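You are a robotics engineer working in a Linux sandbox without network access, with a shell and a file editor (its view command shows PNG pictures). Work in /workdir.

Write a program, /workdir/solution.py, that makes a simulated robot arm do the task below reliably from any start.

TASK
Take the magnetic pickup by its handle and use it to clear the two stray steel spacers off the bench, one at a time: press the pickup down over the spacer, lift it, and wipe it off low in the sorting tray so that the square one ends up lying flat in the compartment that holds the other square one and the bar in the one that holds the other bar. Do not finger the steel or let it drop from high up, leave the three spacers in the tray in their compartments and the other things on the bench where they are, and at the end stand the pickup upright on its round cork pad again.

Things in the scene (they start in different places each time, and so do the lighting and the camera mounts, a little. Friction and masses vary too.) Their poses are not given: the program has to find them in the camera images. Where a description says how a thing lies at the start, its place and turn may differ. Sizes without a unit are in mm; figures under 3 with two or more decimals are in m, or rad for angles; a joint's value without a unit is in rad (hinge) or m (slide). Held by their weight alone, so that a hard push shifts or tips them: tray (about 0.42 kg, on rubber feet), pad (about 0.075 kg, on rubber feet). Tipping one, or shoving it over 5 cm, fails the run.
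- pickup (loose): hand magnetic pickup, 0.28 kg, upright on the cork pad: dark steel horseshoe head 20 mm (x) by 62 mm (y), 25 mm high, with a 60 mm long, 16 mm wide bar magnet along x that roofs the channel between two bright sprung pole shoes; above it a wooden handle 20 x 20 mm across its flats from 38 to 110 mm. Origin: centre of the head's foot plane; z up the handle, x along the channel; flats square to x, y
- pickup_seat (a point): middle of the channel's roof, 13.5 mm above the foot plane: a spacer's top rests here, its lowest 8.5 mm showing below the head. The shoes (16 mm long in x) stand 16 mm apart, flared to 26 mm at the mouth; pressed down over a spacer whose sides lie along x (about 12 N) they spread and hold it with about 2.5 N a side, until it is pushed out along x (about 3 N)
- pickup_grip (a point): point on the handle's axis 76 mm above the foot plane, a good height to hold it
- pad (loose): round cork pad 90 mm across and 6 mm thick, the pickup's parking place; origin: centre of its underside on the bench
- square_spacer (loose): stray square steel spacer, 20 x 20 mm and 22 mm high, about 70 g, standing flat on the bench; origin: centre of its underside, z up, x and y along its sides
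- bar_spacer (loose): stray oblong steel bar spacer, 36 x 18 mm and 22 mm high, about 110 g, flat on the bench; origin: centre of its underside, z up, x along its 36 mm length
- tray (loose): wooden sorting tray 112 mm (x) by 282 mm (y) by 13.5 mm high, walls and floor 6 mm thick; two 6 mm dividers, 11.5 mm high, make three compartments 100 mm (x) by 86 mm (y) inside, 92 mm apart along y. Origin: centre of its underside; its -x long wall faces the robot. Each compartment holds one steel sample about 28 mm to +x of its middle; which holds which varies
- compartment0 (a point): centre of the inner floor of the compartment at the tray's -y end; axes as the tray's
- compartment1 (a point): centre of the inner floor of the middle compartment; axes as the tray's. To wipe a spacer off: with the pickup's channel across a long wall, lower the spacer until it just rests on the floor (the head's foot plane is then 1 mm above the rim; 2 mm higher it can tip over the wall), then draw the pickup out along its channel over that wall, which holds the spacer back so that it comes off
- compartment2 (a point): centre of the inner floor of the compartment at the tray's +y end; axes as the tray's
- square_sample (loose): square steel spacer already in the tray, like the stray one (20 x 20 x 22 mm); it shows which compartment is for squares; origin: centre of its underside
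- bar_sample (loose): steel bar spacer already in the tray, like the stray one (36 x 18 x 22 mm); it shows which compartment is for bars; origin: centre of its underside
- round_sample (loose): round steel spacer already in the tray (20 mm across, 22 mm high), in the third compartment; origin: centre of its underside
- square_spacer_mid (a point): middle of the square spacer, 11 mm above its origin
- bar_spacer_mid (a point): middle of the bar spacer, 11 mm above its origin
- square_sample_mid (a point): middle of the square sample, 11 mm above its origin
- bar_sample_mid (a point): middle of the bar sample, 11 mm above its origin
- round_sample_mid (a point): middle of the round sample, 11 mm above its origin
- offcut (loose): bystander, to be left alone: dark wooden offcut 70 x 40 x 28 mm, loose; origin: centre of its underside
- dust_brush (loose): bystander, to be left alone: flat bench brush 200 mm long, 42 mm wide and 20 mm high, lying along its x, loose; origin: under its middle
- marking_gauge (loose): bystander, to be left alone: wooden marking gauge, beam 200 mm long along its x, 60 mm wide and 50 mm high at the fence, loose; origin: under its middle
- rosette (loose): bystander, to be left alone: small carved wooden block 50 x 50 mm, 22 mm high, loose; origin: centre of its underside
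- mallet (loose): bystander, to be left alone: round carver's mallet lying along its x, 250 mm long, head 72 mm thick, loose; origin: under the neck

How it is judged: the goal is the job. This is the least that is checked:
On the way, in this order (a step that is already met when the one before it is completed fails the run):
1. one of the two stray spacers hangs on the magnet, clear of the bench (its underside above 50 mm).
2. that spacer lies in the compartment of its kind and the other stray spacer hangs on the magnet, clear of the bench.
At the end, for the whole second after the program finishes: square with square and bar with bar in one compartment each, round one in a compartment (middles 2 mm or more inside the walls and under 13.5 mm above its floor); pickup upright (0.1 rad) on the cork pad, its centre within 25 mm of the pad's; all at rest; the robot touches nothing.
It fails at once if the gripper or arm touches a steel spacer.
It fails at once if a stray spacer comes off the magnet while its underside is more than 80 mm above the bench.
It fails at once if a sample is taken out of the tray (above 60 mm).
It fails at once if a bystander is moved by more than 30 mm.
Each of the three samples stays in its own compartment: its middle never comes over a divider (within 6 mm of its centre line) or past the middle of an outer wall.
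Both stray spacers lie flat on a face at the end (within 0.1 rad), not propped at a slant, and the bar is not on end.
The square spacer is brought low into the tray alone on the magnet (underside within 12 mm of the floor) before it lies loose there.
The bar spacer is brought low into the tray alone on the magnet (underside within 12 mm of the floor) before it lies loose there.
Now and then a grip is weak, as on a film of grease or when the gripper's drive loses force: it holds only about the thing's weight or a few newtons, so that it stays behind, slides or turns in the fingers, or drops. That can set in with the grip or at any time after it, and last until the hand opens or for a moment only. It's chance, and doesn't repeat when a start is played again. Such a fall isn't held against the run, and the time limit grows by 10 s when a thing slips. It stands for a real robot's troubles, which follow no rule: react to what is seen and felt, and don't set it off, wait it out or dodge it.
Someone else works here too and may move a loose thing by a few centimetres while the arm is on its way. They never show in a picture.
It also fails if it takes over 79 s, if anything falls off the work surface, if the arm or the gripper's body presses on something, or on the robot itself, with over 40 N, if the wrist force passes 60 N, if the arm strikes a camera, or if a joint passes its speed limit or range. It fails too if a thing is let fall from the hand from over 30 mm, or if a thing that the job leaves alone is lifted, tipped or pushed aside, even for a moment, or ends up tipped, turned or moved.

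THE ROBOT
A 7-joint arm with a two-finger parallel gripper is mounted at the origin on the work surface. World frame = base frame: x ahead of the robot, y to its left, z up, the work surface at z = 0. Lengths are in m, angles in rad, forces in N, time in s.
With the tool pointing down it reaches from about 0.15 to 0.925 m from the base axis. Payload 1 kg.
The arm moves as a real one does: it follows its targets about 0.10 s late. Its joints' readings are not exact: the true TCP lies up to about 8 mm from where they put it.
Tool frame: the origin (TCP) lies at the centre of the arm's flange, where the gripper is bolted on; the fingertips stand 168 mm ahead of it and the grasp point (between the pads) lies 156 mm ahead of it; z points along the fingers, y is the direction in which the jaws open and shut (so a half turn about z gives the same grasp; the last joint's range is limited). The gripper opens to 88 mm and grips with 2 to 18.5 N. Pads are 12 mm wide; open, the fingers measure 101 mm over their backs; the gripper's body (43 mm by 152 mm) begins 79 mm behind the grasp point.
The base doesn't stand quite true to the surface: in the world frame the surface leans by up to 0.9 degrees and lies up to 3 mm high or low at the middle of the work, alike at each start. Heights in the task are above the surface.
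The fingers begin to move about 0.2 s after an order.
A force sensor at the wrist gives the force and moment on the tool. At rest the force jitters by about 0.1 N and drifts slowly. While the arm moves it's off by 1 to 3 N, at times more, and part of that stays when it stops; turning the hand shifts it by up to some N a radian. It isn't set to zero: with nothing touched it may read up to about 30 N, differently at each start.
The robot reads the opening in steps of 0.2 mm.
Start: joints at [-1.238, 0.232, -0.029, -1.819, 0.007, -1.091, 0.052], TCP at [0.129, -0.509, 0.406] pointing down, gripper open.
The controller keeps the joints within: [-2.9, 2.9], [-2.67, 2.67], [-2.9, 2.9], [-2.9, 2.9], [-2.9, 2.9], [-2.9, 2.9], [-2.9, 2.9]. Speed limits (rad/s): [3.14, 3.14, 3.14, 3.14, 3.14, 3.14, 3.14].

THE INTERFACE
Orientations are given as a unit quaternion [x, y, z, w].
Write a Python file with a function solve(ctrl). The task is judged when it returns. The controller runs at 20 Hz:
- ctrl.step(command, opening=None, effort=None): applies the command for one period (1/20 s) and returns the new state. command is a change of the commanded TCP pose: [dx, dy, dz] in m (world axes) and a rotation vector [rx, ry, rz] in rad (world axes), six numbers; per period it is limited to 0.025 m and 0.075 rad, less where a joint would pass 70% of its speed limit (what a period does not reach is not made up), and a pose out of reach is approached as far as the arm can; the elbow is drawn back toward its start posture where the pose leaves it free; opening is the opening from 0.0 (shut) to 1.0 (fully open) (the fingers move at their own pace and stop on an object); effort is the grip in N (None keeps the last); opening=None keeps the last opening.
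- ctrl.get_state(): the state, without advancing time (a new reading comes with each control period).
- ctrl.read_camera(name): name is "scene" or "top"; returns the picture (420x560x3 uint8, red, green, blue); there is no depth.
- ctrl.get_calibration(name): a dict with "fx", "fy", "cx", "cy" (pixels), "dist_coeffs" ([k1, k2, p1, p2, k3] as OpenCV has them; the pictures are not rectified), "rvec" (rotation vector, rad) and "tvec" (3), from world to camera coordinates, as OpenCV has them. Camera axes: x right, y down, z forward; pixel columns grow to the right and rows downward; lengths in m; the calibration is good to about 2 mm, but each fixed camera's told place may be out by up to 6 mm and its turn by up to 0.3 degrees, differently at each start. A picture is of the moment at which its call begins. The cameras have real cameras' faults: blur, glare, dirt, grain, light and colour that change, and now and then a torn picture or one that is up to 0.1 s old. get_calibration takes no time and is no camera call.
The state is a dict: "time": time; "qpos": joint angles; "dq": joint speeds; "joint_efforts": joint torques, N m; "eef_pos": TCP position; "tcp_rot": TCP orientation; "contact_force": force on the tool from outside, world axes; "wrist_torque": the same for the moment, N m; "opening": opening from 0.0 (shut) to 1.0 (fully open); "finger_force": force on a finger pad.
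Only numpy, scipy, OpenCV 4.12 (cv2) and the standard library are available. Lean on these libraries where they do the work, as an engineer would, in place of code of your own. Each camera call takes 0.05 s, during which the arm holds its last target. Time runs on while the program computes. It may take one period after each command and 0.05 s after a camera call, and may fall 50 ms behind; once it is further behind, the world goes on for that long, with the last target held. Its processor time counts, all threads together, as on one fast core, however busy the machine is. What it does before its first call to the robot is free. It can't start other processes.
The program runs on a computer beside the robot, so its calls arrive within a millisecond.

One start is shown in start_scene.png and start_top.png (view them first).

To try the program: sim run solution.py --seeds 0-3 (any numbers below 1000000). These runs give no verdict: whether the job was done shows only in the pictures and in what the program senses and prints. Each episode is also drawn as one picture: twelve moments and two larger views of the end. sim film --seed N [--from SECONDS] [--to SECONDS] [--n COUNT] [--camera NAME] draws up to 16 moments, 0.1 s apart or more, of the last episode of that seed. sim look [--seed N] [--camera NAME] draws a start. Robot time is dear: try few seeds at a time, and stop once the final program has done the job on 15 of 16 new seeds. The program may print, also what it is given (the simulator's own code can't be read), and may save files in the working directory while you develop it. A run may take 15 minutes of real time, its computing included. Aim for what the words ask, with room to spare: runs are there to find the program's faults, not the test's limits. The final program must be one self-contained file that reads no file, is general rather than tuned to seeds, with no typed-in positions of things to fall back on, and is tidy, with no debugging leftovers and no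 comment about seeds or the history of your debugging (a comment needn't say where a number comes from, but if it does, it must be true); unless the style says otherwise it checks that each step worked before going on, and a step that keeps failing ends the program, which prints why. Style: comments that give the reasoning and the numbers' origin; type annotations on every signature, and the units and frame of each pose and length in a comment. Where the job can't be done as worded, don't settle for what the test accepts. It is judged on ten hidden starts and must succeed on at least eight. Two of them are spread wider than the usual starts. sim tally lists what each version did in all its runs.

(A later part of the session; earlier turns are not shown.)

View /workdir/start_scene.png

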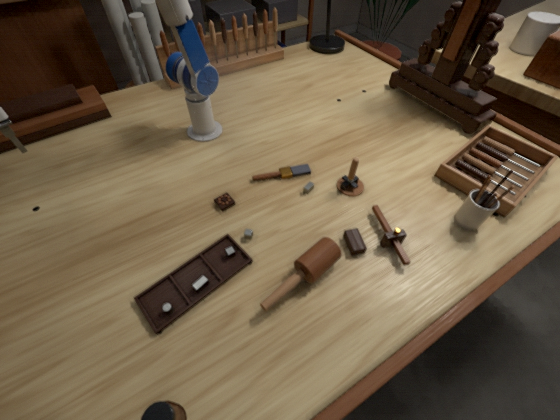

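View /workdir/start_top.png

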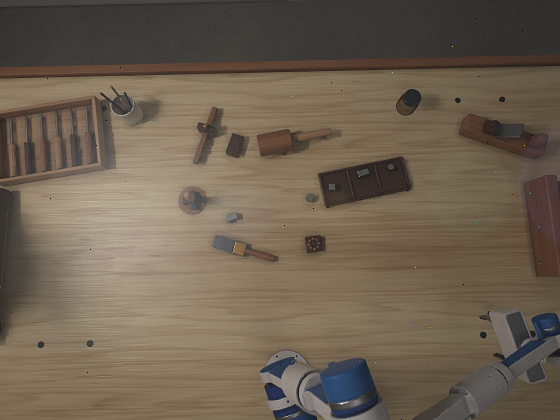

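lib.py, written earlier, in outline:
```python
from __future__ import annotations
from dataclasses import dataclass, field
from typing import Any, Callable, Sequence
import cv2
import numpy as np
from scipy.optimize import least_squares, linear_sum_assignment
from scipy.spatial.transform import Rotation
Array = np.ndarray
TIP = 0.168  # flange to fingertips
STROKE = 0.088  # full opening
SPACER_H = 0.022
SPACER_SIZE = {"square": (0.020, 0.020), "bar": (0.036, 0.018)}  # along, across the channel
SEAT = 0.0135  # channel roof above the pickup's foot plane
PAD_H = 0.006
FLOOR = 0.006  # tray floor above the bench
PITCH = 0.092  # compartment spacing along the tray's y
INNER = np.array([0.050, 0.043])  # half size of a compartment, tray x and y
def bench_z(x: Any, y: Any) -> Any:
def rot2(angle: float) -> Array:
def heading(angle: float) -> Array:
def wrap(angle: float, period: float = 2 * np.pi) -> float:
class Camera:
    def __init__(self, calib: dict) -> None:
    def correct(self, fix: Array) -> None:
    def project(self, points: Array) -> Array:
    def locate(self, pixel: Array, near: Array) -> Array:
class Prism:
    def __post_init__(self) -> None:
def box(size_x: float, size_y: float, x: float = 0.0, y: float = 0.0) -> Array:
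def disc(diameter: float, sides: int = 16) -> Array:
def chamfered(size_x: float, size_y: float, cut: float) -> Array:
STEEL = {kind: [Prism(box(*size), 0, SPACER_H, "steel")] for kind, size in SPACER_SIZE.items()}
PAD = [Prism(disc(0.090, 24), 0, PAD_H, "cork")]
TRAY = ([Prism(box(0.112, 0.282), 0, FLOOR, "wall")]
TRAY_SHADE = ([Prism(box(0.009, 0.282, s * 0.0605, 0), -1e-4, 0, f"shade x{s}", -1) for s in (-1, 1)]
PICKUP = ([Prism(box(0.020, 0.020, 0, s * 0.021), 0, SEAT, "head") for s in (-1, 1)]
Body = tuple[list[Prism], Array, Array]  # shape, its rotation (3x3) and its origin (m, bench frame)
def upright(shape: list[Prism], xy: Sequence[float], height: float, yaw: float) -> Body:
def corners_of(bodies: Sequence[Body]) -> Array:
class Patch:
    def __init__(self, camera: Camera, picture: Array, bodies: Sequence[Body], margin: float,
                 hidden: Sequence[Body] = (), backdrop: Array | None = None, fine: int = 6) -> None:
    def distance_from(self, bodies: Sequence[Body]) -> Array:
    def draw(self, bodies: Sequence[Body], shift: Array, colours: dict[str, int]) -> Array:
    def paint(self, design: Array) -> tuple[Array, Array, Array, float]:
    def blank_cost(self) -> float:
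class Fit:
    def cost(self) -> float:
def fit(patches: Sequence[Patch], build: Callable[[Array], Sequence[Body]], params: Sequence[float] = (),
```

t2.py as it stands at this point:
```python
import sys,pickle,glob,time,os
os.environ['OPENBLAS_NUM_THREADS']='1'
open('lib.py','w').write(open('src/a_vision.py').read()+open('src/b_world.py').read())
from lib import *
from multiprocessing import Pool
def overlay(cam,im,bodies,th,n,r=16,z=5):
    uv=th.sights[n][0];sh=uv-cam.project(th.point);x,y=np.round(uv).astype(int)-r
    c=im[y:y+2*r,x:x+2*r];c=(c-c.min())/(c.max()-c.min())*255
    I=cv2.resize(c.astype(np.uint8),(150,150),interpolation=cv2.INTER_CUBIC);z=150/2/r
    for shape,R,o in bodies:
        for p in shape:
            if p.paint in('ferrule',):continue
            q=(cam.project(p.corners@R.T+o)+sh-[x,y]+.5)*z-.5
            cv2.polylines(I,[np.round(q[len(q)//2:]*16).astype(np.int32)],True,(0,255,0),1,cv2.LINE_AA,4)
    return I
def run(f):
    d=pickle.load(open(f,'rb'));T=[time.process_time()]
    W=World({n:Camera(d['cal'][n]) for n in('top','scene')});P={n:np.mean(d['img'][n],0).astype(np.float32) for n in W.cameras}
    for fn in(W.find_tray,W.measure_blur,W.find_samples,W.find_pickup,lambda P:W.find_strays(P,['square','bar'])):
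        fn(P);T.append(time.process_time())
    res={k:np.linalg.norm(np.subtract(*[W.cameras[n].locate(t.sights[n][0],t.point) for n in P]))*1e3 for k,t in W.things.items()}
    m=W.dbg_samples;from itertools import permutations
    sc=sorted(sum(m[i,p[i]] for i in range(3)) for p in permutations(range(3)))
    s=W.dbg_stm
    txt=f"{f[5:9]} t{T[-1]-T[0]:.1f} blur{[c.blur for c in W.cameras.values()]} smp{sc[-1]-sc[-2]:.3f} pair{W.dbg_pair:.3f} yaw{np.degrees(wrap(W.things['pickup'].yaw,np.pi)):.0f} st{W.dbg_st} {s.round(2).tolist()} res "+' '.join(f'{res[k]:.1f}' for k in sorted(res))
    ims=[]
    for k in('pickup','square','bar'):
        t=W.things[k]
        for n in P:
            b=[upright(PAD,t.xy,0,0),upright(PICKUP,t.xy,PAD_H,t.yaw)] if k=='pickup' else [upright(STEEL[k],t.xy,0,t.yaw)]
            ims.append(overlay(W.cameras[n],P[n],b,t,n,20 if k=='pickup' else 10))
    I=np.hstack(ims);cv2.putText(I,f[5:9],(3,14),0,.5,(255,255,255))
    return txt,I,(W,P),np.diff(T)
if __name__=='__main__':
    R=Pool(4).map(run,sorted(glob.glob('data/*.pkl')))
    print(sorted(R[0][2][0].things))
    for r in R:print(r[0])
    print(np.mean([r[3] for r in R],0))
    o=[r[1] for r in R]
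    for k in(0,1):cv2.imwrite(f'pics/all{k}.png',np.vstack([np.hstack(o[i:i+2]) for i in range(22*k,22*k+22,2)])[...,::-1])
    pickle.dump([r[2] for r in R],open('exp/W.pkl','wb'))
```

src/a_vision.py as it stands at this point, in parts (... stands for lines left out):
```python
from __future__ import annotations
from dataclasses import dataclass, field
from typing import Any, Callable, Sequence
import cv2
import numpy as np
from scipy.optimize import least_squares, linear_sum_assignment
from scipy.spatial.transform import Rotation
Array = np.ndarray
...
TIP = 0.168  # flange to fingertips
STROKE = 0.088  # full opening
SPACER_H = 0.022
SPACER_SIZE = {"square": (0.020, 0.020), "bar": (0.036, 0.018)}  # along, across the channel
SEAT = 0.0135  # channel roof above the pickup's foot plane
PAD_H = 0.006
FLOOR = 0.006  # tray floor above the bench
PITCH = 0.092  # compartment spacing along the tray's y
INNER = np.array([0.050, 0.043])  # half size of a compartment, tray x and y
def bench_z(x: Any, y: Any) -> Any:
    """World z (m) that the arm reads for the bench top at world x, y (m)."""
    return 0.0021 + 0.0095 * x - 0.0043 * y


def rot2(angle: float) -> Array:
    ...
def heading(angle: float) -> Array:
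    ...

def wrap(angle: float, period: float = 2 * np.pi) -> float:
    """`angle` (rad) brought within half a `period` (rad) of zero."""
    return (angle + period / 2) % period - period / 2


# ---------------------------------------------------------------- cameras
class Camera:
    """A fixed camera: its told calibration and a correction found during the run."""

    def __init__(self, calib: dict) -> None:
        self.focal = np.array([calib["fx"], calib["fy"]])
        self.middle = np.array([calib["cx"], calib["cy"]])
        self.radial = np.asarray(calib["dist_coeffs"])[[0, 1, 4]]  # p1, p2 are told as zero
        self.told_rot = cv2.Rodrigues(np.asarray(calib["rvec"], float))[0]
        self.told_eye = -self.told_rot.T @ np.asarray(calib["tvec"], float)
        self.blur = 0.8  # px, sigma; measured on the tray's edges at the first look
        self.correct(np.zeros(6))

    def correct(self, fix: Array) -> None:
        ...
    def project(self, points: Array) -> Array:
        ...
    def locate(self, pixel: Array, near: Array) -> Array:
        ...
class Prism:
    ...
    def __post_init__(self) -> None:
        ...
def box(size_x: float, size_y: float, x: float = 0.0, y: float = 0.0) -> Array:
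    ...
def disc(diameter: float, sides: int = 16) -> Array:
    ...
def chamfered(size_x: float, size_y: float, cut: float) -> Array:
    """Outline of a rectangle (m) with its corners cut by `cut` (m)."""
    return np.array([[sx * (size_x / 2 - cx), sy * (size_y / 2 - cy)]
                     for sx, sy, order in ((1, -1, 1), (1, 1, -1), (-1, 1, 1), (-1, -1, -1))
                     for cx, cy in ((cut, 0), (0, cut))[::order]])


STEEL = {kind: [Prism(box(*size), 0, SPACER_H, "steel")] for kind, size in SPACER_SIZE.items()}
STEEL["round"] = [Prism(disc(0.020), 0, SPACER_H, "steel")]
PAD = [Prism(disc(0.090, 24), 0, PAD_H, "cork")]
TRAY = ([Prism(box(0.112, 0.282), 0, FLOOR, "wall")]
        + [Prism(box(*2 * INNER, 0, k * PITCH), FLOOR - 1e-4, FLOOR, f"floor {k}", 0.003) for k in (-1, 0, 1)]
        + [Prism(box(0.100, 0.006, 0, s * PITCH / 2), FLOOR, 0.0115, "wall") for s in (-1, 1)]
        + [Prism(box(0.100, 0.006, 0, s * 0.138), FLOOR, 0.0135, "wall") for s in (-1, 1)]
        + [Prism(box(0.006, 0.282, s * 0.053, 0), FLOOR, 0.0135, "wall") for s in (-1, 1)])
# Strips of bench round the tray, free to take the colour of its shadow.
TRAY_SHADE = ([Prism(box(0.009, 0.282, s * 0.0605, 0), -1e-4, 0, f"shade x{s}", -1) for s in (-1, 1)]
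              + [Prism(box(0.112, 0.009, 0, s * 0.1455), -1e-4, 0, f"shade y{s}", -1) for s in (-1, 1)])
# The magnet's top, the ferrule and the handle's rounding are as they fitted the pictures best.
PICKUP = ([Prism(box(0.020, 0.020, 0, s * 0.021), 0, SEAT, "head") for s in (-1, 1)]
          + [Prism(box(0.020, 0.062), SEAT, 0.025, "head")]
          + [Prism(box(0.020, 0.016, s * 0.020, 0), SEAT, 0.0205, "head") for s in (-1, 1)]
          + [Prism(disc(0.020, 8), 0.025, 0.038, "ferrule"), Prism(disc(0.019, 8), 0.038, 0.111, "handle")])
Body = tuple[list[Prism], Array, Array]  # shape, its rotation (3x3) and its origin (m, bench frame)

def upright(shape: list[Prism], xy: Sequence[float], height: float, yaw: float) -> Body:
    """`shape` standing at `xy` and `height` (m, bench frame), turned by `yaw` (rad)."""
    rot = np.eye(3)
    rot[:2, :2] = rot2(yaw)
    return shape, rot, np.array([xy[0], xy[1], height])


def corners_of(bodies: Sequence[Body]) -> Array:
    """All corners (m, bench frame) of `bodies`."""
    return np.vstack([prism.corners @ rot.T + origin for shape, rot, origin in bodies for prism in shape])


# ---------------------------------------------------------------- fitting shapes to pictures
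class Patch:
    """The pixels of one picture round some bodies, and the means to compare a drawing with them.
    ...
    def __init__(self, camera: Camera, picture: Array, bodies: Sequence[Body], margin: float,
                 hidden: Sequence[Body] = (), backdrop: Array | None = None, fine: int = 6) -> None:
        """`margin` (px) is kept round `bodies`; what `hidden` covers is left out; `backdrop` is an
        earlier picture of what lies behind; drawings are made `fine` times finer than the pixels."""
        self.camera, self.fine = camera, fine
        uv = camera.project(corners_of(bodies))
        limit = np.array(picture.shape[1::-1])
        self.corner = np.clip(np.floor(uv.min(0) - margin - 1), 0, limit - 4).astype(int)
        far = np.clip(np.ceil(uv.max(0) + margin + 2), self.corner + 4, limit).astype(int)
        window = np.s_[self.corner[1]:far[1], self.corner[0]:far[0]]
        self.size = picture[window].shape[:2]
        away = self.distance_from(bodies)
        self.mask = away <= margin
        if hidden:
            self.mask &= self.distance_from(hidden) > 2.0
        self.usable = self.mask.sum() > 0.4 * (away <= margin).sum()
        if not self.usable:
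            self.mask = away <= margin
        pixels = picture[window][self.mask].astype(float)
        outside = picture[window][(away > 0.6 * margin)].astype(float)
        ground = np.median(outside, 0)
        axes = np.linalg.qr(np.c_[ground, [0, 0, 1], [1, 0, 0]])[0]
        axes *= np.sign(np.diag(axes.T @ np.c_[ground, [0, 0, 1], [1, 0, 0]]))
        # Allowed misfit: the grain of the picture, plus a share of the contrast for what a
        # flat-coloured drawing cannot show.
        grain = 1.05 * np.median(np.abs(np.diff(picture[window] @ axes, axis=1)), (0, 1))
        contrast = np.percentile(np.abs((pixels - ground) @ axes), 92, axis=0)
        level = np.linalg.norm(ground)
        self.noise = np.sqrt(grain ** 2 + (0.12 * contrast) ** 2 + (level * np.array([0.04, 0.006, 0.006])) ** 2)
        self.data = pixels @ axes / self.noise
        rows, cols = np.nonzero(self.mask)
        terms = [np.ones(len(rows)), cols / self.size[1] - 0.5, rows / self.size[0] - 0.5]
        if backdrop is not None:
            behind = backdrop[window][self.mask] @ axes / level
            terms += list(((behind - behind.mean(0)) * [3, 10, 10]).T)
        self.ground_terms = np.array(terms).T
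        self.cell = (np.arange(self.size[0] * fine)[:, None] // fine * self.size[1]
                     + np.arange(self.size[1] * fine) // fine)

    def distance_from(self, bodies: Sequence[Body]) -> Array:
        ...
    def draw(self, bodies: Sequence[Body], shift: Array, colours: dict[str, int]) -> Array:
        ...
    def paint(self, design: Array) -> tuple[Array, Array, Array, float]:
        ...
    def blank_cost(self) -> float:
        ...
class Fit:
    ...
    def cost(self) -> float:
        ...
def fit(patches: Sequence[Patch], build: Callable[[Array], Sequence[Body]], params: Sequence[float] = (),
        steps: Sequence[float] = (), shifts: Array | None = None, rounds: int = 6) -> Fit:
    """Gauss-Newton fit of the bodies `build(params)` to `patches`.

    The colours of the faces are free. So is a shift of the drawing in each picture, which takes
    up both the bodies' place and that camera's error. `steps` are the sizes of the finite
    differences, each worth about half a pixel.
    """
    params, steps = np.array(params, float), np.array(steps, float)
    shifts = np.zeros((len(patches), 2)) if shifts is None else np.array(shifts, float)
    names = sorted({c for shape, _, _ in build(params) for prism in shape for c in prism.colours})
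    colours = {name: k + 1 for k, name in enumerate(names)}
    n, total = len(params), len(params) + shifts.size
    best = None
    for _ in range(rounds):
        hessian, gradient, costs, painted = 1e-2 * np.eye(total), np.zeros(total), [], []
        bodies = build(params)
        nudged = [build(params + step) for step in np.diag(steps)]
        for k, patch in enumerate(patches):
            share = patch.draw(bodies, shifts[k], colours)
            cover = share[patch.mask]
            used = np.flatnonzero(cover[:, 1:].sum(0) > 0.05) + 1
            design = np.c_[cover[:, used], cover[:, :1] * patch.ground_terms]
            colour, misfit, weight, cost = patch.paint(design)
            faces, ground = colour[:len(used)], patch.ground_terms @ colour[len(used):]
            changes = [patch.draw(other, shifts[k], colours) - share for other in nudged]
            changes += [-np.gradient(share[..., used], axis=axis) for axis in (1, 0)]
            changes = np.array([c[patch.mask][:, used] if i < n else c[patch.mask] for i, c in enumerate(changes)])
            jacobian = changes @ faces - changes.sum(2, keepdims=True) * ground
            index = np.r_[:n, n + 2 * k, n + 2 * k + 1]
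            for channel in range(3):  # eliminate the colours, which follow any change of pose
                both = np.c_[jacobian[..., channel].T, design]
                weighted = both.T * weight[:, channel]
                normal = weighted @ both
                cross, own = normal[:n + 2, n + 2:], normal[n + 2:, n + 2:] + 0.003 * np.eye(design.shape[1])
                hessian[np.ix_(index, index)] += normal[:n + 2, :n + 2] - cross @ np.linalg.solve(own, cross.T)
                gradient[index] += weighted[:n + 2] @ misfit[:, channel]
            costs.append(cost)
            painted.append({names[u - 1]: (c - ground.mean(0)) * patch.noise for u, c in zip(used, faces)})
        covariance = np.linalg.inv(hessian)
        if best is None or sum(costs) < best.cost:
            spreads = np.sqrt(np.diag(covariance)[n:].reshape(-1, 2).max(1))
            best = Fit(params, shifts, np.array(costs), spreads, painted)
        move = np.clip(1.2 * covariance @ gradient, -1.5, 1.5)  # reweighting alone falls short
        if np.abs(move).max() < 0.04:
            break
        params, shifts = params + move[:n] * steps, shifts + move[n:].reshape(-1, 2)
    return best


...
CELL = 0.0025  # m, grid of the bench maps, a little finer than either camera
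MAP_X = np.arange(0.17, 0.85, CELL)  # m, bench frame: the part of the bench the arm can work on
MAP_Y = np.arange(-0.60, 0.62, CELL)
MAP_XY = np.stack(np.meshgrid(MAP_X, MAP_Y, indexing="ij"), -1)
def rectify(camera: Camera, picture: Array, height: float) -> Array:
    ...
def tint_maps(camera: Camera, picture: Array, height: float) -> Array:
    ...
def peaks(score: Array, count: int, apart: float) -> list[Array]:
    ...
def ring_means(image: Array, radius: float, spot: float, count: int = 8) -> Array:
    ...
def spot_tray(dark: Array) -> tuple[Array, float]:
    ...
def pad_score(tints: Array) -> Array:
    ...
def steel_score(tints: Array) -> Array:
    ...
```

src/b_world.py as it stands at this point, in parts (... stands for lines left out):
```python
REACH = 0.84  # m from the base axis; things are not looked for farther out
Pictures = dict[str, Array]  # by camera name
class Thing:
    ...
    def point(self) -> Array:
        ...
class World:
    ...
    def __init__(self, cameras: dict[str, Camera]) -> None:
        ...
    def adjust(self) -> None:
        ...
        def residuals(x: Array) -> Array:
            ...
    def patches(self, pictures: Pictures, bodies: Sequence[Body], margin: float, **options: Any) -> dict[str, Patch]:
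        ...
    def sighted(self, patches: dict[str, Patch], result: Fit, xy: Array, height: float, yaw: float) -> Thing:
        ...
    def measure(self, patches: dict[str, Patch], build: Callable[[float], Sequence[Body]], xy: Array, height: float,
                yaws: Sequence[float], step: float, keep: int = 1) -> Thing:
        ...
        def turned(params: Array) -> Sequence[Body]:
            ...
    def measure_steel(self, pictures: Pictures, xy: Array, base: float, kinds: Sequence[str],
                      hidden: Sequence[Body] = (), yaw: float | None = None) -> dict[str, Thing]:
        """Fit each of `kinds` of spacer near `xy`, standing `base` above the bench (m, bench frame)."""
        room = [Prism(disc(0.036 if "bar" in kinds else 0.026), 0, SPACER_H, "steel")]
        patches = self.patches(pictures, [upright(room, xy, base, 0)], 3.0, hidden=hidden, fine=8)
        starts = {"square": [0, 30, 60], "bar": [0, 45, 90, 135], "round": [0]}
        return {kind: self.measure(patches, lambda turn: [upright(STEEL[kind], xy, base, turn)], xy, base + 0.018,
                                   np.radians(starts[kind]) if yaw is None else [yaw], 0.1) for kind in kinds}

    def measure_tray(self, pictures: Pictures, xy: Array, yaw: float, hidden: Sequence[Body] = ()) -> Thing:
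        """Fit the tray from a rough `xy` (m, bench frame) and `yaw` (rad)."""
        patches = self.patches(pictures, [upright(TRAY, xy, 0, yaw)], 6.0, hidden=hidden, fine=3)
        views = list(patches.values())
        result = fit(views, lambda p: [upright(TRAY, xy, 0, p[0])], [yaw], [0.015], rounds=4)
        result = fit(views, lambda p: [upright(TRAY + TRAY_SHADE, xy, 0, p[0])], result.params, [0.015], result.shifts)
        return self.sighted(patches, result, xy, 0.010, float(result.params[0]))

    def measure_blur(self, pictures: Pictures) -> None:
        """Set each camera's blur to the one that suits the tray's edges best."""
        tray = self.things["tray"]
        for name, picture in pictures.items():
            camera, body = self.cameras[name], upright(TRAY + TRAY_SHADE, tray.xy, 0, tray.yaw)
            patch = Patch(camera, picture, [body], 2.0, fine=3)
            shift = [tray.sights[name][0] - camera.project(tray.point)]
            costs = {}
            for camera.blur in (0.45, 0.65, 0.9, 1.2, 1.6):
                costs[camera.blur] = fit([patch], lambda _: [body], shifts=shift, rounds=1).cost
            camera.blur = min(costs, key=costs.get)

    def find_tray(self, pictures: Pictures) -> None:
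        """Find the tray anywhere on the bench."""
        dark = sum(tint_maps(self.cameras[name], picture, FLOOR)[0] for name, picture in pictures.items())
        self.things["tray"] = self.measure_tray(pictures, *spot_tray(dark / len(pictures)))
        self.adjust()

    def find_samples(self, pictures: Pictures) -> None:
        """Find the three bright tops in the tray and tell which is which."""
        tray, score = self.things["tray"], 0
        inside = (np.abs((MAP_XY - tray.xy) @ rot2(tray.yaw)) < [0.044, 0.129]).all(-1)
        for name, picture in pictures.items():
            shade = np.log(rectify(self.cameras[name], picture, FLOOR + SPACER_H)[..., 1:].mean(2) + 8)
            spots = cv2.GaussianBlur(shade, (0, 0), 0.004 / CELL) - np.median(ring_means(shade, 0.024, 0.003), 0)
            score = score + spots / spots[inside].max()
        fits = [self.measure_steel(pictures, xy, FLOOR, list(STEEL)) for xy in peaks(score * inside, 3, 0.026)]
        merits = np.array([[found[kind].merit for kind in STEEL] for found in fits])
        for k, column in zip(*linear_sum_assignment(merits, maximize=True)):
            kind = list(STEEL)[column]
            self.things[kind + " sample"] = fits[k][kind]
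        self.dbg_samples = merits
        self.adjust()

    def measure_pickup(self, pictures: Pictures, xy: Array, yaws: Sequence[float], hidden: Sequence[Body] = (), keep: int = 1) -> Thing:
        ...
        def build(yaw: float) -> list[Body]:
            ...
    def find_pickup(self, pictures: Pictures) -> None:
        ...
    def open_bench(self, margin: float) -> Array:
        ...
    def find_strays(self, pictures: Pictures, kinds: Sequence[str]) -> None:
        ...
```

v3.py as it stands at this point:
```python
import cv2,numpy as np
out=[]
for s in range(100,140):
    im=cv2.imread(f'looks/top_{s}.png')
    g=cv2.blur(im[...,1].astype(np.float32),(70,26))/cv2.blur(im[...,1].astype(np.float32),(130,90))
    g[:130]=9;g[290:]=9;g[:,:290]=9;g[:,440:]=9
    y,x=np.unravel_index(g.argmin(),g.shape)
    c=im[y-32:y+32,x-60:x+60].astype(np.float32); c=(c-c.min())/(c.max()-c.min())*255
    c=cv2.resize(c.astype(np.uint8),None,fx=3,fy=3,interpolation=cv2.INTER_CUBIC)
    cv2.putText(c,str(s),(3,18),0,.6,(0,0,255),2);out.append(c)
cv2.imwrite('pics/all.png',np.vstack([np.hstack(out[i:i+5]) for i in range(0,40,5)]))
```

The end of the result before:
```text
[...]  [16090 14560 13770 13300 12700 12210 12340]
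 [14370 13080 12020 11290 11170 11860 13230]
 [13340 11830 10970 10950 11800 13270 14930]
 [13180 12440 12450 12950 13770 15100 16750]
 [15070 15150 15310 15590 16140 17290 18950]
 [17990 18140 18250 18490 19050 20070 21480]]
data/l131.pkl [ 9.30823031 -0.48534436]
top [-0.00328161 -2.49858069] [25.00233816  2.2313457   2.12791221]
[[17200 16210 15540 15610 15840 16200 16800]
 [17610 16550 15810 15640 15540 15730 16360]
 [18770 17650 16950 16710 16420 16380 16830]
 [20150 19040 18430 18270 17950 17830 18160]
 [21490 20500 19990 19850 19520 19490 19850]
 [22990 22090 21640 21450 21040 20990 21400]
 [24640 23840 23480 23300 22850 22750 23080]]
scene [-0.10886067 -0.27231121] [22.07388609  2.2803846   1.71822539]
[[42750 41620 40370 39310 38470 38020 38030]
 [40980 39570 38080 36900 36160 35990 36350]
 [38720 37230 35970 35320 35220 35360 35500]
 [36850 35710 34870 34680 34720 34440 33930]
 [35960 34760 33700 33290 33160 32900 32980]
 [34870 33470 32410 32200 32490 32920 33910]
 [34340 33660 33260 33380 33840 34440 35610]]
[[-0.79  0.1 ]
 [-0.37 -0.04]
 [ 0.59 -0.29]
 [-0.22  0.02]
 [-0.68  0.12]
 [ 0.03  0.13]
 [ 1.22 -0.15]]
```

```bash
cd /workdir; python3 - <<'E'
s=open('src/a_vision.py').read()
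s=s.replace("return 0.0021 + 0.0095 * x - 0.0043 * y","return 0.0009 + 0.0097 * x - 0.0050 * y + 0.0082 * y * y")
s=s.replace('''            design = np.c_[cover[:, used], cover[:, :1] * patch.ground_terms]
''','''            slopes = patch.ground_terms[:, 1:3]  # glare changes across a body, too
            design = np.c_[cover[:, used], (1 - cover[:, :1]) * slopes, cover[:, :1] * patch.ground_terms]
''').replace('''patch.ground_terms @ colour[len(used):]
''','''np.c_[-slopes, patch.ground_terms] @ colour[len(used):]
''').replace("np.array([0.04, 0.006, 0.006])","np.array([0.04, tint, tint])").replace("fine: int = 6)","fine: int = 6, tint: float = 0.006)")
open('src/a_vision.py','w').write(s)
E
python3 t2.py >/dev/null; cat > t7.py <<'E'
import os;os.environ['OPENBLAS_NUM_THREADS']='1'
import pickle,glob
from lib import *
from multiprocessing import Pool
D=pickle.load(open('exp/W.pkl','rb'));fs=sorted(glob.glob('data/*.pkl'))
D=[d for f,d in zip(fs,D) if f[5:9] not in('l117','l134','l104')]
def ev(a):
    tint,shade,hid,blur,lift=a;R=[];Q=[]
    for W,P in D:
        t=W.things['tray'];H=[upright(STEEL['bar'],s.xy,FLOOR,s.yaw) for k,s in W.things.items() if 'sample' in k] if hid else ()
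        B={n:c.blur for n,c in W.cameras.items()}
        if blur:
            for c in W.cameras.values():c.blur=min(c.blur,blur)
        xy=t.xy+[.004,.003]
        pa=W.patches(P,[upright(TRAY,xy,0,t.yaw)],6,hidden=H,fine=3,tint=tint)
        r=fit(list(pa.values()),lambda p:[upright(TRAY+(TRAY_SHADE if shade else []),xy,lift,p[0])],[t.yaw],[.015],rounds=12)
        u=W.sighted(pa,r,xy,.01,0);L=[W.cameras[n].locate(u.sights[n][0],u.point)[:2] for n in P];R.append((L[0]-L[1])*1e3)
        s=W.things['round sample'];Q.append([((s.xy-l)@rot2(r.params[0])+[0,.046])%[1,.092]*1e3-[0,46] for l in L])
        for n in B:W.cameras[n].blur=B[n]
    e=np.linalg.norm(R,axis=1);return a,np.median(R,0).round(1),np.percentile(e,[50,90,100]).round(1),np.mean(Q,0).round(1).tolist(),np.std(Q,0).round(1).tolist()
for r in Pool(4).map(ev,[(.006,1,0,0,0),(.006,1,1,0,0),(.015,1,1,0,0),(.04,1,1,0,0),(.015,0,1,0,0),(.006,0,1,0,0),(.015,1,1,.9,0),(.015,1,1,0,.002)]):print(r)
E
python3 t7.py
```

```text
((0.006, 1, 0, 0, 0), array([ 0.5, -0.4]), array([1.2, 2.3, 5.2]), [[27.0, 0.6], [27.5, 0.3]], [[1.8, 2.6], [1.8, 2.6]])
((0.006, 1, 1, 0, 0), array([ 0.5, -0.6]), array([1.2, 2.1, 4.4]), [[27.0, 0.6], [27.5, 0.3]], [[1.8, 2.6], [1.7, 2.5]])
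((0.015, 1, 1, 0, 0), array([ 0.5, -0.5]), array([1.1, 2. , 4.9]), [[27.0, 0.6], [27.5, 0.3]], [[1.8, 2.6], [1.7, 2.5]])
((0.04, 1, 1, 0, 0), array([ 0.4, -0.7]), array([1.2, 2.3, 4.5]), [[27.1, 0.6], [27.4, 0.3]], [[2.1, 2.7], [1.7, 2.5]])
((0.015, 0, 1, 0, 0), array([-0.1, -0.2]), array([0.7, 1.4, 2.5]), [[27.0, 0.5], [27.0, 0.5]], [[1.9, 2.5], [1.8, 2.4]])
((0.006, 0, 1, 0, 0), array([0.2, 0.2]), array([0.9, 1.6, 3.5]), [[27.0, 0.4], [27.1, 0.4]], [[1.8, 2.5], [1.8, 2.4]])
((0.015, 1, 1, 0.9, 0), array([ 0.5, -0.5]), array([1. , 1.7, 3.9]), [[27.0, 0.6], [27.5, 0.2]], [[1.8, 2.6], [1.6, 2.5]])
((0.015, 1, 1, 0, 0.002), array([-1.2, -0.1]), array([1.4, 2.4, 4.9]), [[27.3, 0.2], [26.1, 0.3]], [[1.8, 2.6], [1.7, 2.4]])
```

```bash
cd /workdir; python3 - <<'E'
s=open('src/a_vision.py').read()
a=s.index("# Strips of bench");b=s.index("# The magnet's top")
s=s[:a]+s[b:]
s=s.replace('''

def corners_of(''','''

def hand_shape(gap: float) -> list[Prism]:
    """The gripper with its pads `gap` (m) apart. Origin between the fingertips, z up, x along the jaws' travel.

    The sizes are those that fitted the scene camera's pictures best.
    """
    shape = [Prism(chamfered(0.150, 0.041, 0.005), 0.100, TIP, "body")]
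    for s in (-1, 1):
        shape += [Prism(box(0.006, 0.010, s * (gap / 2 + 0.003)), 0.003, 0.048, f"pad{s}"),
                  Prism(box(0.006, 0.013, s * (gap / 2 + 0.005)), 0.048, 0.084, "finger"),
                  Prism(box(0.029, 0.028, s * (gap / 2 + 0.0145)), 0.084, 0.100, "finger")]
    return shape


def corners_of(''')
open('src/a_vision.py','w').write(s)

s=open('src/b_world.py').read()
a=s.index("    def measure_tray");b=s.index("    def find_samples")
s=s[:a]+'''    def measure_tray(self, pictures: Pictures, xy: Array, yaw: float, hidden: Sequence[Body] = ()) -> Thing:
        """Fit the tray from a rough `xy` (m, bench frame) and `yaw` (rad)."""
        # Its dark wood has little tint to go by, so brightness is given more say.
        patches = self.patches(pictures, [upright(TRAY, xy, 0, yaw)], 6.0, hidden=hidden, fine=3, tint=0.015)
        result = fit(list(patches.values()), lambda p: [upright(TRAY, xy, 0, p[0])], [yaw], [0.015], rounds=8)
        return self.sighted(patches, result, xy, 0.010, float(result.params[0]))

    def measure_blur(self, pictures: Pictures) -> None:
        """Set each camera's blur to the one that suits the edges of the samples best."""
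        for name, picture in pictures.items():
            camera, blurs = self.cameras[name], (0.45, 0.6, 0.8, 1.05, 1.4)
            costs = np.zeros(len(blurs))
            for kind, shape in STEEL.items():
                sample = self.things[kind + " sample"]
                body = upright(shape, sample.xy, FLOOR, sample.yaw)
                patch = Patch(camera, picture, [body], 3.0)
                for k, camera.blur in enumerate(blurs):
                    costs[k] += fit([patch], lambda _: [body], rounds=2).cost
            camera.blur = blurs[costs.argmin()]

    def tray_contents(self) -> list[Body]:
        """The spacers known to be in the tray."""
        return [upright(STEEL[name.split()[0]], thing.xy, FLOOR, thing.yaw)
                for name, thing in self.things.items() if name.endswith(("sample", "sorted"))]

    def find_tray(self, pictures: Pictures) -> None:
        """Find the tray anywhere on the bench, and the samples in it."""
        dark = sum(tint_maps(self.cameras[name], picture, FLOOR)[0] for name, picture in pictures.items())
        self.things["tray"] = tray = self.measure_tray(pictures, *spot_tray(dark / len(pictures)))
        self.adjust()
        self.find_samples(pictures)
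        self.measure_blur(pictures)
        self.things["tray"] = self.measure_tray(pictures, tray.xy, tray.yaw, self.tray_contents())
        self.adjust()

'''+s[b:]
open('src/b_world.py','w').write(s)
s=open('t2.py').read()
s=s.replace("W.measure_blur,W.find_samples,","")
open('t2.py','w').write(s)
E
python3 t2.py | awk '{print $1,$2,$3,$4,$5,$6,$7,$(NF-6),$(NF-5),$(NF-4),$(NF-3),$(NF-2),$(NF-1),$NF}' 2>/dev/null | head -46
cat > t8.py <<'E'
import pickle,glob
from lib import *
D=pickle.load(open('exp/W.pkl','rb'));fs=sorted(glob.glob('data/*.pkl'));out=[]
for f,(W,P) in list(zip(fs,D))[:36]:
    T=[tint_maps(W.cameras[n],P[n],.015) for n in P]
    S=[np.sqrt((np.maximum(t[0],0)/.55)**2+(t[1]/.13)**2+(t[2]/.16)**2) for t in T]
    c=cv2.GaussianBlur(np.sqrt(np.minimum(S[0],2)*np.minimum(S[1],2)),(0,0),1)
    T=[tint_maps(W.cameras[n],P[n],.05) for n in P]
    m=sum(np.clip(t[1],0,.25)+.2*np.clip(t[0],0,.6) for t in T)*(W.open_bench(.01)&(np.linalg.norm(MAP_XY-W.things['pickup'].xy,axis=-1)>.06))
    p=peaks(cv2.GaussianBlur(m,(0,0),.025/CELL),1,.1)[0]
    I=rectify(W.cameras['top'],P['top'],.015).astype(np.uint8)
    I[c>.8]=I[c>.8]//2+np.uint8([0,100,0])
    cv2.circle(I,(int((p[1]-MAP_Y[0])/CELL),int((p[0]-MAP_X[0])/CELL)),int(.062/CELL),(255,0,0),2)
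    out.append(cv2.resize(I[::-1,::-1],None,fx=.62,fy=.62,interpolation=cv2.INTER_AREA))
cv2.imwrite('pics/all.png',np.vstack([np.hstack(out[i:i+6]) for i in range(0,36,6)])[...,::-1])
E
python3 t8.py
```

View /workdir/pics/all.png

```text
['bar', 'bar sample', 'pickup', 'round sample', 'square', 'pickup', 'round sample', 'square', 'square sample', 'tray']
c0_8 t2.3 blur[0.45, 0.8] smp0.150 pair0.022 yaw1 0.8 0.5 0.3 0.1 0.4 0.7 1.1
c1_8 t2.3 blur[0.45, 0.8] smp0.253 pair0.043 yaw3 1.6 0.6 0.9 0.8 0.5 0.6 0.5
c2_8 t2.5 blur[0.45, 0.8] smp0.186 pair0.046 yaw-28 1.5 0.8 0.5 0.4 0.4 0.9 0.4
c3_8 t2.2 blur[0.45, 0.6] smp0.190 pair0.035 yaw-39 0.8 1.1 0.2 0.6 0.2 0.4 0.4
l100 t2.6 blur[0.45, 0.6] smp0.089 pair0.057 yaw-15 0.8 1.4 1.2 0.9 0.4 1.0 0.1
l101 t2.0 blur[0.45, 0.8] smp0.185 pair0.076 yaw17 1.3 0.1 0.3 0.6 1.2 0.7 0.6
l102 t2.5 blur[0.45, 0.8] smp0.203 pair0.042 yaw-11 1.0 1.3 0.6 1.3 1.8 0.1 2.1
l103 t2.4 blur[0.45, 0.6] smp0.185 pair0.031 yaw22 0.8 1.4 2.2 0.8 2.7 1.1 1.5
l104 t2.3 blur[0.45, 0.8] smp0.236 pair0.040 yaw4 0.8 1.1 1.0 0.5 2.3 2.6 0.7
l105 t2.2 blur[0.45, 0.8] smp0.112 pair0.038 yaw19 1.5 0.3 0.9 0.4 0.3 0.3 0.6
l106 t2.3 blur[0.45, 0.8] smp0.194 pair0.023 yaw-35 0.2 0.6 0.6 0.2 0.9 0.4 0.2
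l107 t2.3 blur[0.45, 0.6] smp0.214 pair0.038 yaw-24 1.2 0.5 0.8 0.5 0.5 1.0 1.3
l108 t2.3 blur[0.45, 0.8] smp0.209 pair0.054 yaw56 0.6 0.5 0.5 0.8 1.0 0.1 1.0
l109 t2.4 blur[0.45, 0.6] smp0.190 pair0.038 yaw4 1.1 1.0 1.0 0.6 0.9 0.6 1.2
l110 t2.3 blur[0.45, 0.8] smp0.230 pair0.040 yaw-19 2.9 1.3 0.2 1.2 2.2 0.1 0.7
l111 t2.3 blur[0.45, 0.8] smp0.247 pair0.031 yaw17 1.7 1.4 1.2 1.4 0.9 0.2 0.7
l112 t2.3 blur[0.45, 0.8] smp0.132 pair0.025 yaw-65 1.2 0.5 1.3 0.8 2.2 0.9 0.6
l113 t2.2 blur[0.45, 0.8] smp0.202 pair0.023 yaw9 0.3 1.3 0.2 0.6 0.6 0.6 2.0
l114 t2.4 blur[0.45, 0.6] smp0.210 pair0.047 yaw2 0.3 1.0 0.6 0.9 0.9 0.3 0.6
l115 t2.3 blur[0.45, 0.8] smp0.206 pair0.019 yaw-27 0.2 1.5 0.2 1.5 0.5 0.7 0.2
l116 t2.0 blur[0.45, 0.6] smp0.186 pair0.064 yaw-24 0.2 1.3 0.2 0.6 0.3 0.5 0.5
l117 t2.9 blur[0.45, 1.4] smp0.075 pair0.034 yaw14 8.6 1.0 0.9 11.2 3.4 11.1 1.9
l118 t2.3 blur[0.45, 0.8] smp0.196 pair0.025 yaw25 1.2 0.4 0.3 1.4 0.8 0.3 0.5
l119 t2.1 blur[0.45, 0.6] smp0.205 pair0.018 yaw-67 1.6 0.2 2.2 0.8 0.6 0.8 0.1
l120 t2.2 blur[0.45, 0.8] smp0.122 pair0.050 yaw-0 2.6 1.5 1.2 1.0 0.6 1.1 0.9
l121 t2.1 blur[0.45, 0.8] smp0.168 pair0.033 yaw13 0.8 0.7 0.4 0.1 1.0 1.4 0.3
l122 t2.0 blur[0.45, 0.8] smp0.180 pair0.060 yaw11 0.8 0.3 0.6 0.6 1.6 0.3 0.2
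l123 t2.2 blur[0.45, 0.8] smp0.133 pair0.093 yaw89 0.4 0.6 0.5 0.3 1.4 0.6 0.5
l124 t2.2 blur[0.45, 0.6] smp0.166 pair0.068 yaw-27 1.0 0.8 0.7 0.9 0.7 0.7 0.5
l125 t2.3 blur[0.45, 0.6] smp0.128 pair0.061 yaw20 0.7 0.2 0.5 0.5 0.7 1.2 0.2
l126 t2.2 blur[0.45, 0.6] smp0.213 pair0.024 yaw-30 1.3 1.6 0.7 0.2 2.2 0.6 0.9
l127 t2.2 blur[0.45, 0.6] smp0.209 pair0.041 yaw-25 0.8 0.5 0.3 0.4 0.5 0.6 0.8
l128 t2.2 blur[0.45, 0.8] smp0.097 pair0.037 yaw-12 1.4 0.9 1.4 0.5 2.3 0.6 0.6
l129 t1.8 blur[0.45, 0.6] smp0.153 pair0.045 yaw41 1.5 1.7 0.9 1.4 0.2 1.1 1.6
l130 t2.3 blur[0.45, 0.8] smp0.185 pair0.049 yaw21 0.2 0.9 0.2 0.2 0.4 0.7 0.3
l131 t2.2 blur[0.45, 0.6] smp0.185 pair0.040 yaw16 0.6 1.5 0.4 0.4 0.7 1.2 1.6
l132 t2.3 blur[0.45, 0.8] smp0.184 pair0.048 yaw39 0.3 0.5 0.5 0.1 1.0 0.5 0.2
l133 t2.2 blur[0.45, 0.8] smp0.214 pair0.045 yaw-85 0.2 1.0 1.1 0.5 1.0 1.3 0.3
l134 t2.6 blur[0.45, 0.8] smp0.116 pair0.049 yaw-7 1.3 2.3 0.7 1.5 1.3 0.4 0.8
l135 t2.1 blur[0.45, 0.6] smp0.224 pair0.051 yaw-24 0.7 0.1 0.7 0.5 1.1 0.9 0.2
l136 t2.5 blur[0.45, 0.6] smp0.228 pair0.032 yaw-27 0.3 0.8 0.3 0.2 0.2 1.6 0.2
l137 t2.3 blur[0.45, 0.6] smp0.220 pair0.031 yaw24 1.3 0.4 0.5 0.6 0.7 0.3 0.4
l138 t2.3 blur[0.45, 0.6] smp0.131 pair0.019 yaw-19 0.7 0.6 0.2 0.9 0.8 0.4 0.3
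l139 t2.4 blur[0.45, 0.6] smp0.120 pair0.016 yaw-28 1.8 0.7 1.3 2.4 0.6 1.1 0.9
```

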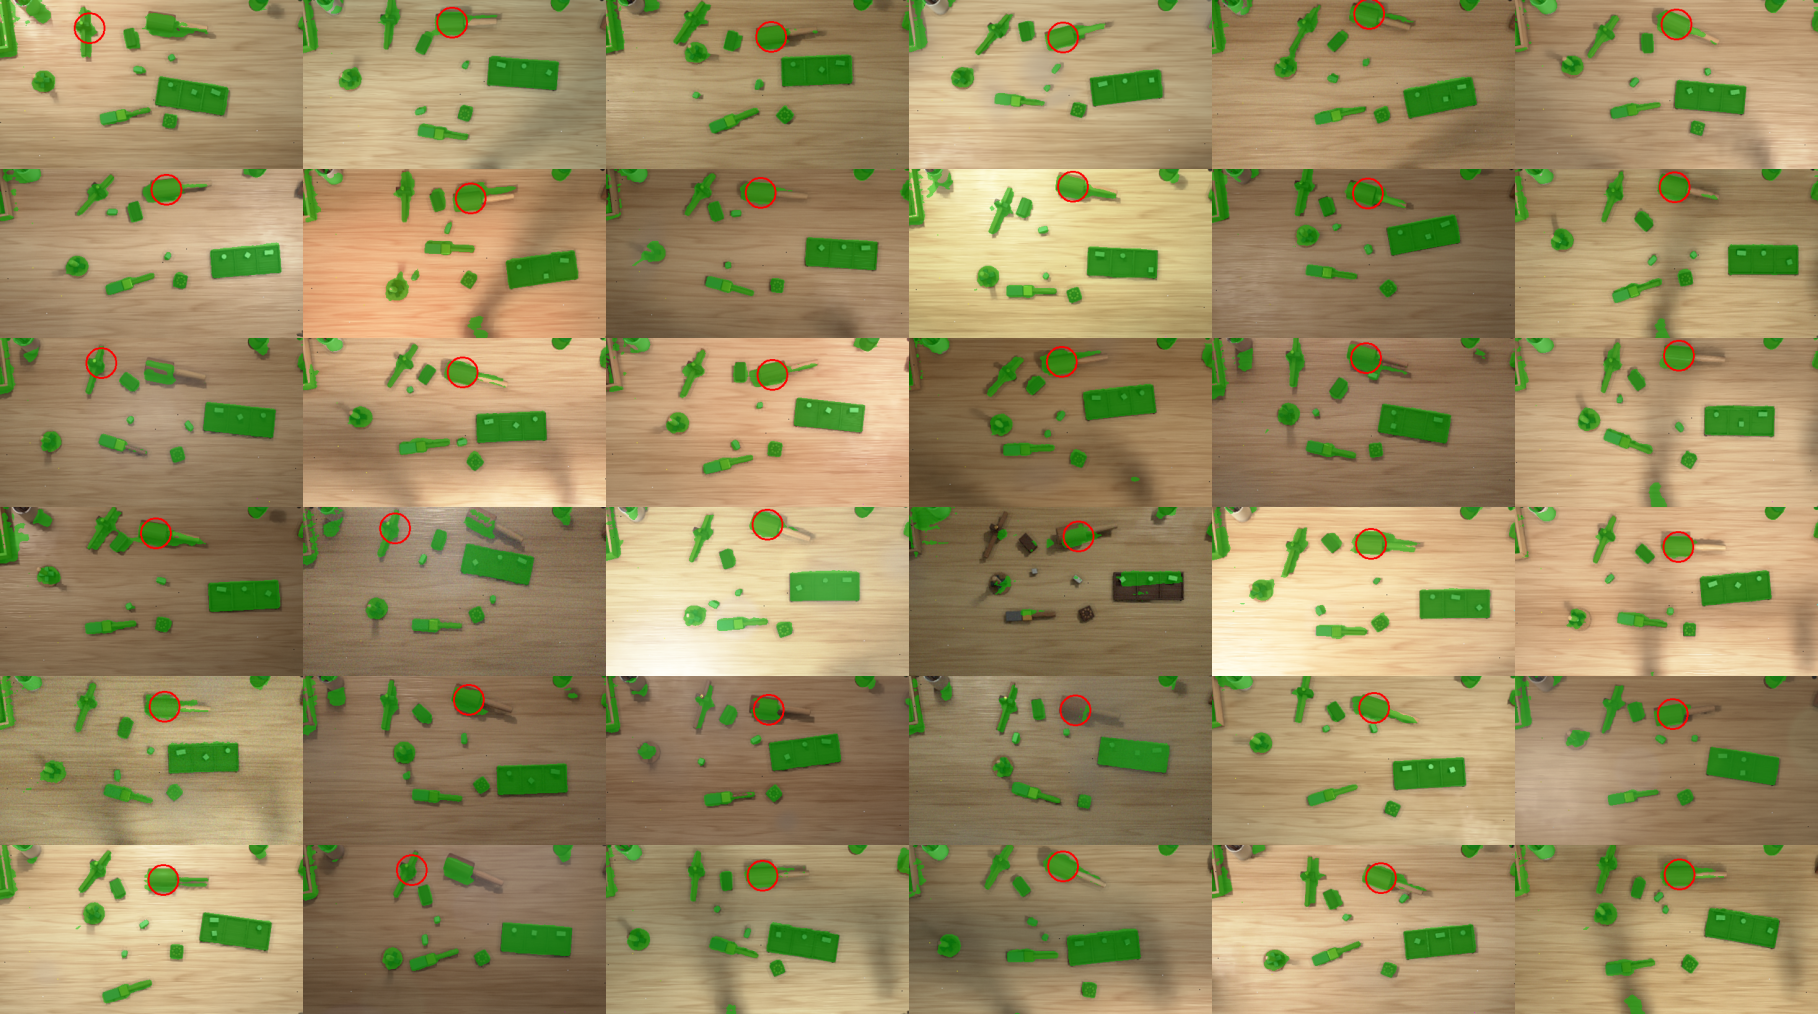

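```bash
cd /workdir; cat > t9.py <<'E'
import pickle,glob
from lib import *
from t2 import overlay
D=pickle.load(open('exp/W.pkl','rb'));fs=sorted(glob.glob('data/*.pkl'));out=[]
for f,(W,P) in zip(fs,D):
  if f[5:9] in ('l119','l139'):
    t=W.things['pickup']
    for n in P:
        out.append(cv2.resize(overlay(W.cameras[n],P[n],[upright(PAD,t.xy,0,0),upright(PICKUP,t.xy,PAD_H,t.yaw)],t,n,24),None,fx=3,fy=3))
        print(n,[(y,round(r.merit,3),round(np.degrees(r.yaw)),((r.xy-t.xy)*1e3).round()) for y in range(0,180,20) for r in [W.measure_pickup({n:P[n]},t.xy,[np.radians(y)])]])
cv2.imwrite('pics/all.png',np.hstack(out)[...,::-1])
E
python3 t9.py
```

View /workdir/pics/all.png

```text
top [(0, 0.631, 30, array([-2.,  3.])), (20, 0.636, 31, array([-2.,  3.])), (40, 0.631, 32, array([-2.,  3.])), (60, 0.324, 61, array([-0., -1.])), (80, 0.349, 81, array([-0., -1.])), (100, 0.565, 122, array([-2.,  3.])), (120, 0.568, 124, array([-2.,  2.])), (140, 0.544, 129, array([-2.,  3.])), (160, 0.307, 159, array([-0., -2.]))]
scene [(0, 0.644, 6, array([ 1., -1.])), (20, 0.688, 31, array([-4.,  5.])), (40, 0.687, 32, array([-4.,  5.])), (60, 0.621, 70, array([-1.,  0.])), (80, 0.621, 87, array([ 0., -0.])), (100, 0.658, 113, array([ 1., -0.])), (120, 0.653, 120, array([1., 0.])), (140, 0.626, 137, array([ 2., -2.])), (160, 0.632, 180, array([ 3., -3.]))]
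top [(0, 0.515, 1, array([-3., -4.])), (20, 0.494, 25, array([-3., -3.])), (40, 0.639, 58, array([-1., -2.])), (60, 0.641, 61, array([-1., -2.])), (80, 0.597, 73, array([-3., -3.])), (100, 0.511, 103, array([-3., -4.])), (120, 0.577, 140, array([-1., -2.])), (140, 0.655, 151, array([ 0., -0.])), (160, 0.637, 155, array([-1., -1.]))]
scene [(0, 0.707, -23, array([-1.,  1.])), (20, 0.68, 43, array([-2.,  2.])), (40, 0.699, 54, array([-1.,  2.])), (60, 0.691, 61, array([-2.,  2.])), (80, 0.655, 80, array([-0.,  0.])), (100, 0.645, 103, array([-0.,  1.])), (120, 0.686, 129, array([-1.,  2.])), (140, 0.715, 147, array([-1.,  1.])), (160, 0.71, 155, array([-1.,  1.]))]
```

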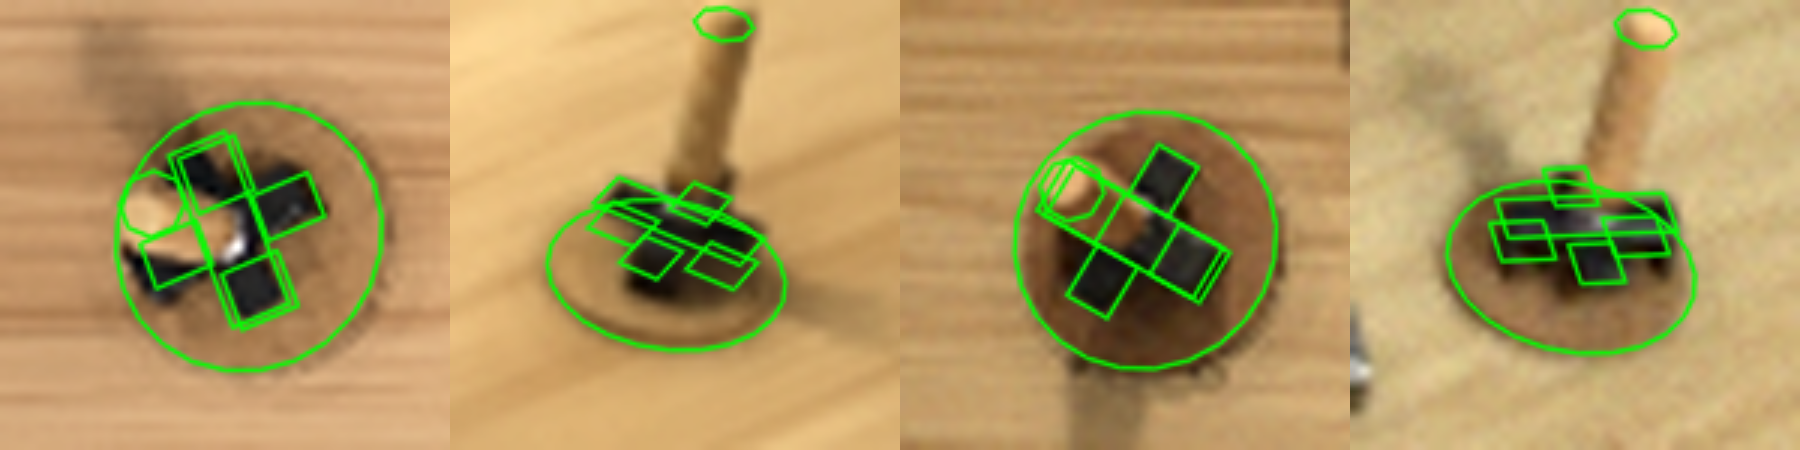

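```bash
cd /workdir; python3 - <<'E'
s=open('src/a_vision.py').read()
s=s.replace("    for _ in range(rounds):\n        hessian","    for turn in range(rounds):\n        hessian")
s=s.replace('''            faces, ground =''','''            weight = 1 / (1 + misfit ** 2 / (4 * max(1, OPT[0] * OPT[1] ** turn)))
            faces, ground =''')
s=s.replace("1.2 * covariance","OPT[2] * covariance").replace("def fit(","OPT = [1, 0.5, 1.2]\n\n\ndef fit(")
s=s.replace("def __init__(self, calib: dict) -> None:","def __init__(self, calib: dict, blur: float) -> None:").replace("self.blur = 0.8  # px, sigma; measured on the tray's edges at the first look","self.blur = blur  # px, sigma")
s=s.replace("class Camera:",'''BLUR = {"top": 0.5, "scene": 0.75}  # px, sigma; what suited the edges of the samples in each camera


class Camera:''')
open('src/a_vision.py','w').write(s)
s=open('src/b_world.py').read()
a=s.index("    def measure_blur");b=s.index("    def tray_contents")
s=(s[:a]+s[b:]).replace("        self.measure_blur(pictures)\n","")
open('src/b_world.py','w').write(s)
E
sed -i "s/Camera(d\['cal'\]\[n\])/Camera(d['cal'][n],BLUR[n])/" t2.py; python3 t2.py > /dev/null; cat > t10.py <<'E'
import os;os.environ['OPENBLAS_NUM_THREADS']='1'
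import pickle,glob,time,lib
from lib import *
from multiprocessing import Pool
D=pickle.load(open('exp/W.pkl','rb'));fs=sorted(glob.glob('data/*.pkl'))
D=[d for f,d in zip(fs,D) if f[5:9] not in('l117','l119')][::2]
def ev(o):
    lib.OPT[:]=o;rng=np.random.default_rng(0);E=[];t0=time.process_time()
    for W,P in D:
      for rep in range(2):
        e=[]
        for k in('pickup','square','bar'):
            t=W.things[k];xy=t.xy+.006*heading(rng.uniform(0,7));yaw=t.yaw+rng.choice([-.25,.25])
            u=W.measure_pickup(P,xy,[yaw]) if k=='pickup' else W.measure_steel(P,xy,0,[k],yaw=yaw)[k]
            e+=[max(np.linalg.norm(u.sights[n][0]-t.sights[n][0]) for n in P),np.degrees(abs(u.yaw-t.yaw))]
        E.append(e)
    return o,round(time.process_time()-t0,1),np.percentile(E,[50,90,100],axis=0).round(2)
for r in Pool(4).map(ev,[[1,.5,1.2],[1,.5,1.7],[30,.4,1.2],[30,.4,1.6],[8,.5,1.4],[100,.6,1.4],[1000,1,1.2],[8,1,1.4]]):print(*r,sep='\n')
E
python3 t10.py
```

```text
[1, 0.5, 1.2]
6.5
[[ 0.2   2.03  0.13  2.31  0.11  0.38]
 [ 0.51  7.42  1.7  14.69  1.61 10.25]
 [ 0.91 15.52  2.3  37.23  2.31 15.9 ]]
[1, 0.5, 1.7]
6.6
[[ 0.16  1.3   0.14  1.95  0.14  0.36]
 [ 0.43  5.58  1.74 15.5   1.49  9.32]
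 [ 0.95  8.18  2.02 43.98  2.26 17.5 ]]
[30, 0.4, 1.2]
6.1
[[ 0.14  0.72  0.11  1.62  0.13  0.34]
 [ 0.29  2.4   1.57  8.77  1.74  2.27]
 [ 0.51  4.74  2.19 41.98  4.19 16.34]]
[30, 0.4, 1.6]
6.8
[[ 0.15  0.44  0.25  2.11  0.22  0.49]
 [ 0.32  1.32  0.98  8.43  1.66  2.69]
 [ 0.43  5.88  1.96 41.92  4.19 12.94]]
[8, 0.5, 1.4]
6.9
[[ 0.15  1.11  0.13  1.52  0.1   0.35]
 [ 0.36  3.48  1.47  9.76  1.71  3.51]
 [ 0.73  5.58  2.06 41.32  4.16 17.84]]
[100, 0.6, 1.4]
7.0
[[ 0.18  0.48  0.36  2.62  0.36  0.61]
 [ 0.29  1.24  0.71  8.67  1.73  2.92]
 [ 0.39  5.67  1.85 43.28  4.22 11.45]]
[1000, 1, 1.2]
6.7
[[ 0.17  0.64  0.24  2.26  0.27  0.36]
 [ 0.32  2.19  1.05  9.64  1.79  1.9 ]
 [ 0.37 15.18  2.73 35.61  4.16 12.08]]
[8, 1, 1.4]
6.5
[[ 0.17  0.58  0.25  1.86  0.25  0.44]
 [ 0.31  1.76  1.4   8.84  1.76  1.57]
 [ 0.36  3.92  2.   42.35  4.2  18.12]]
```

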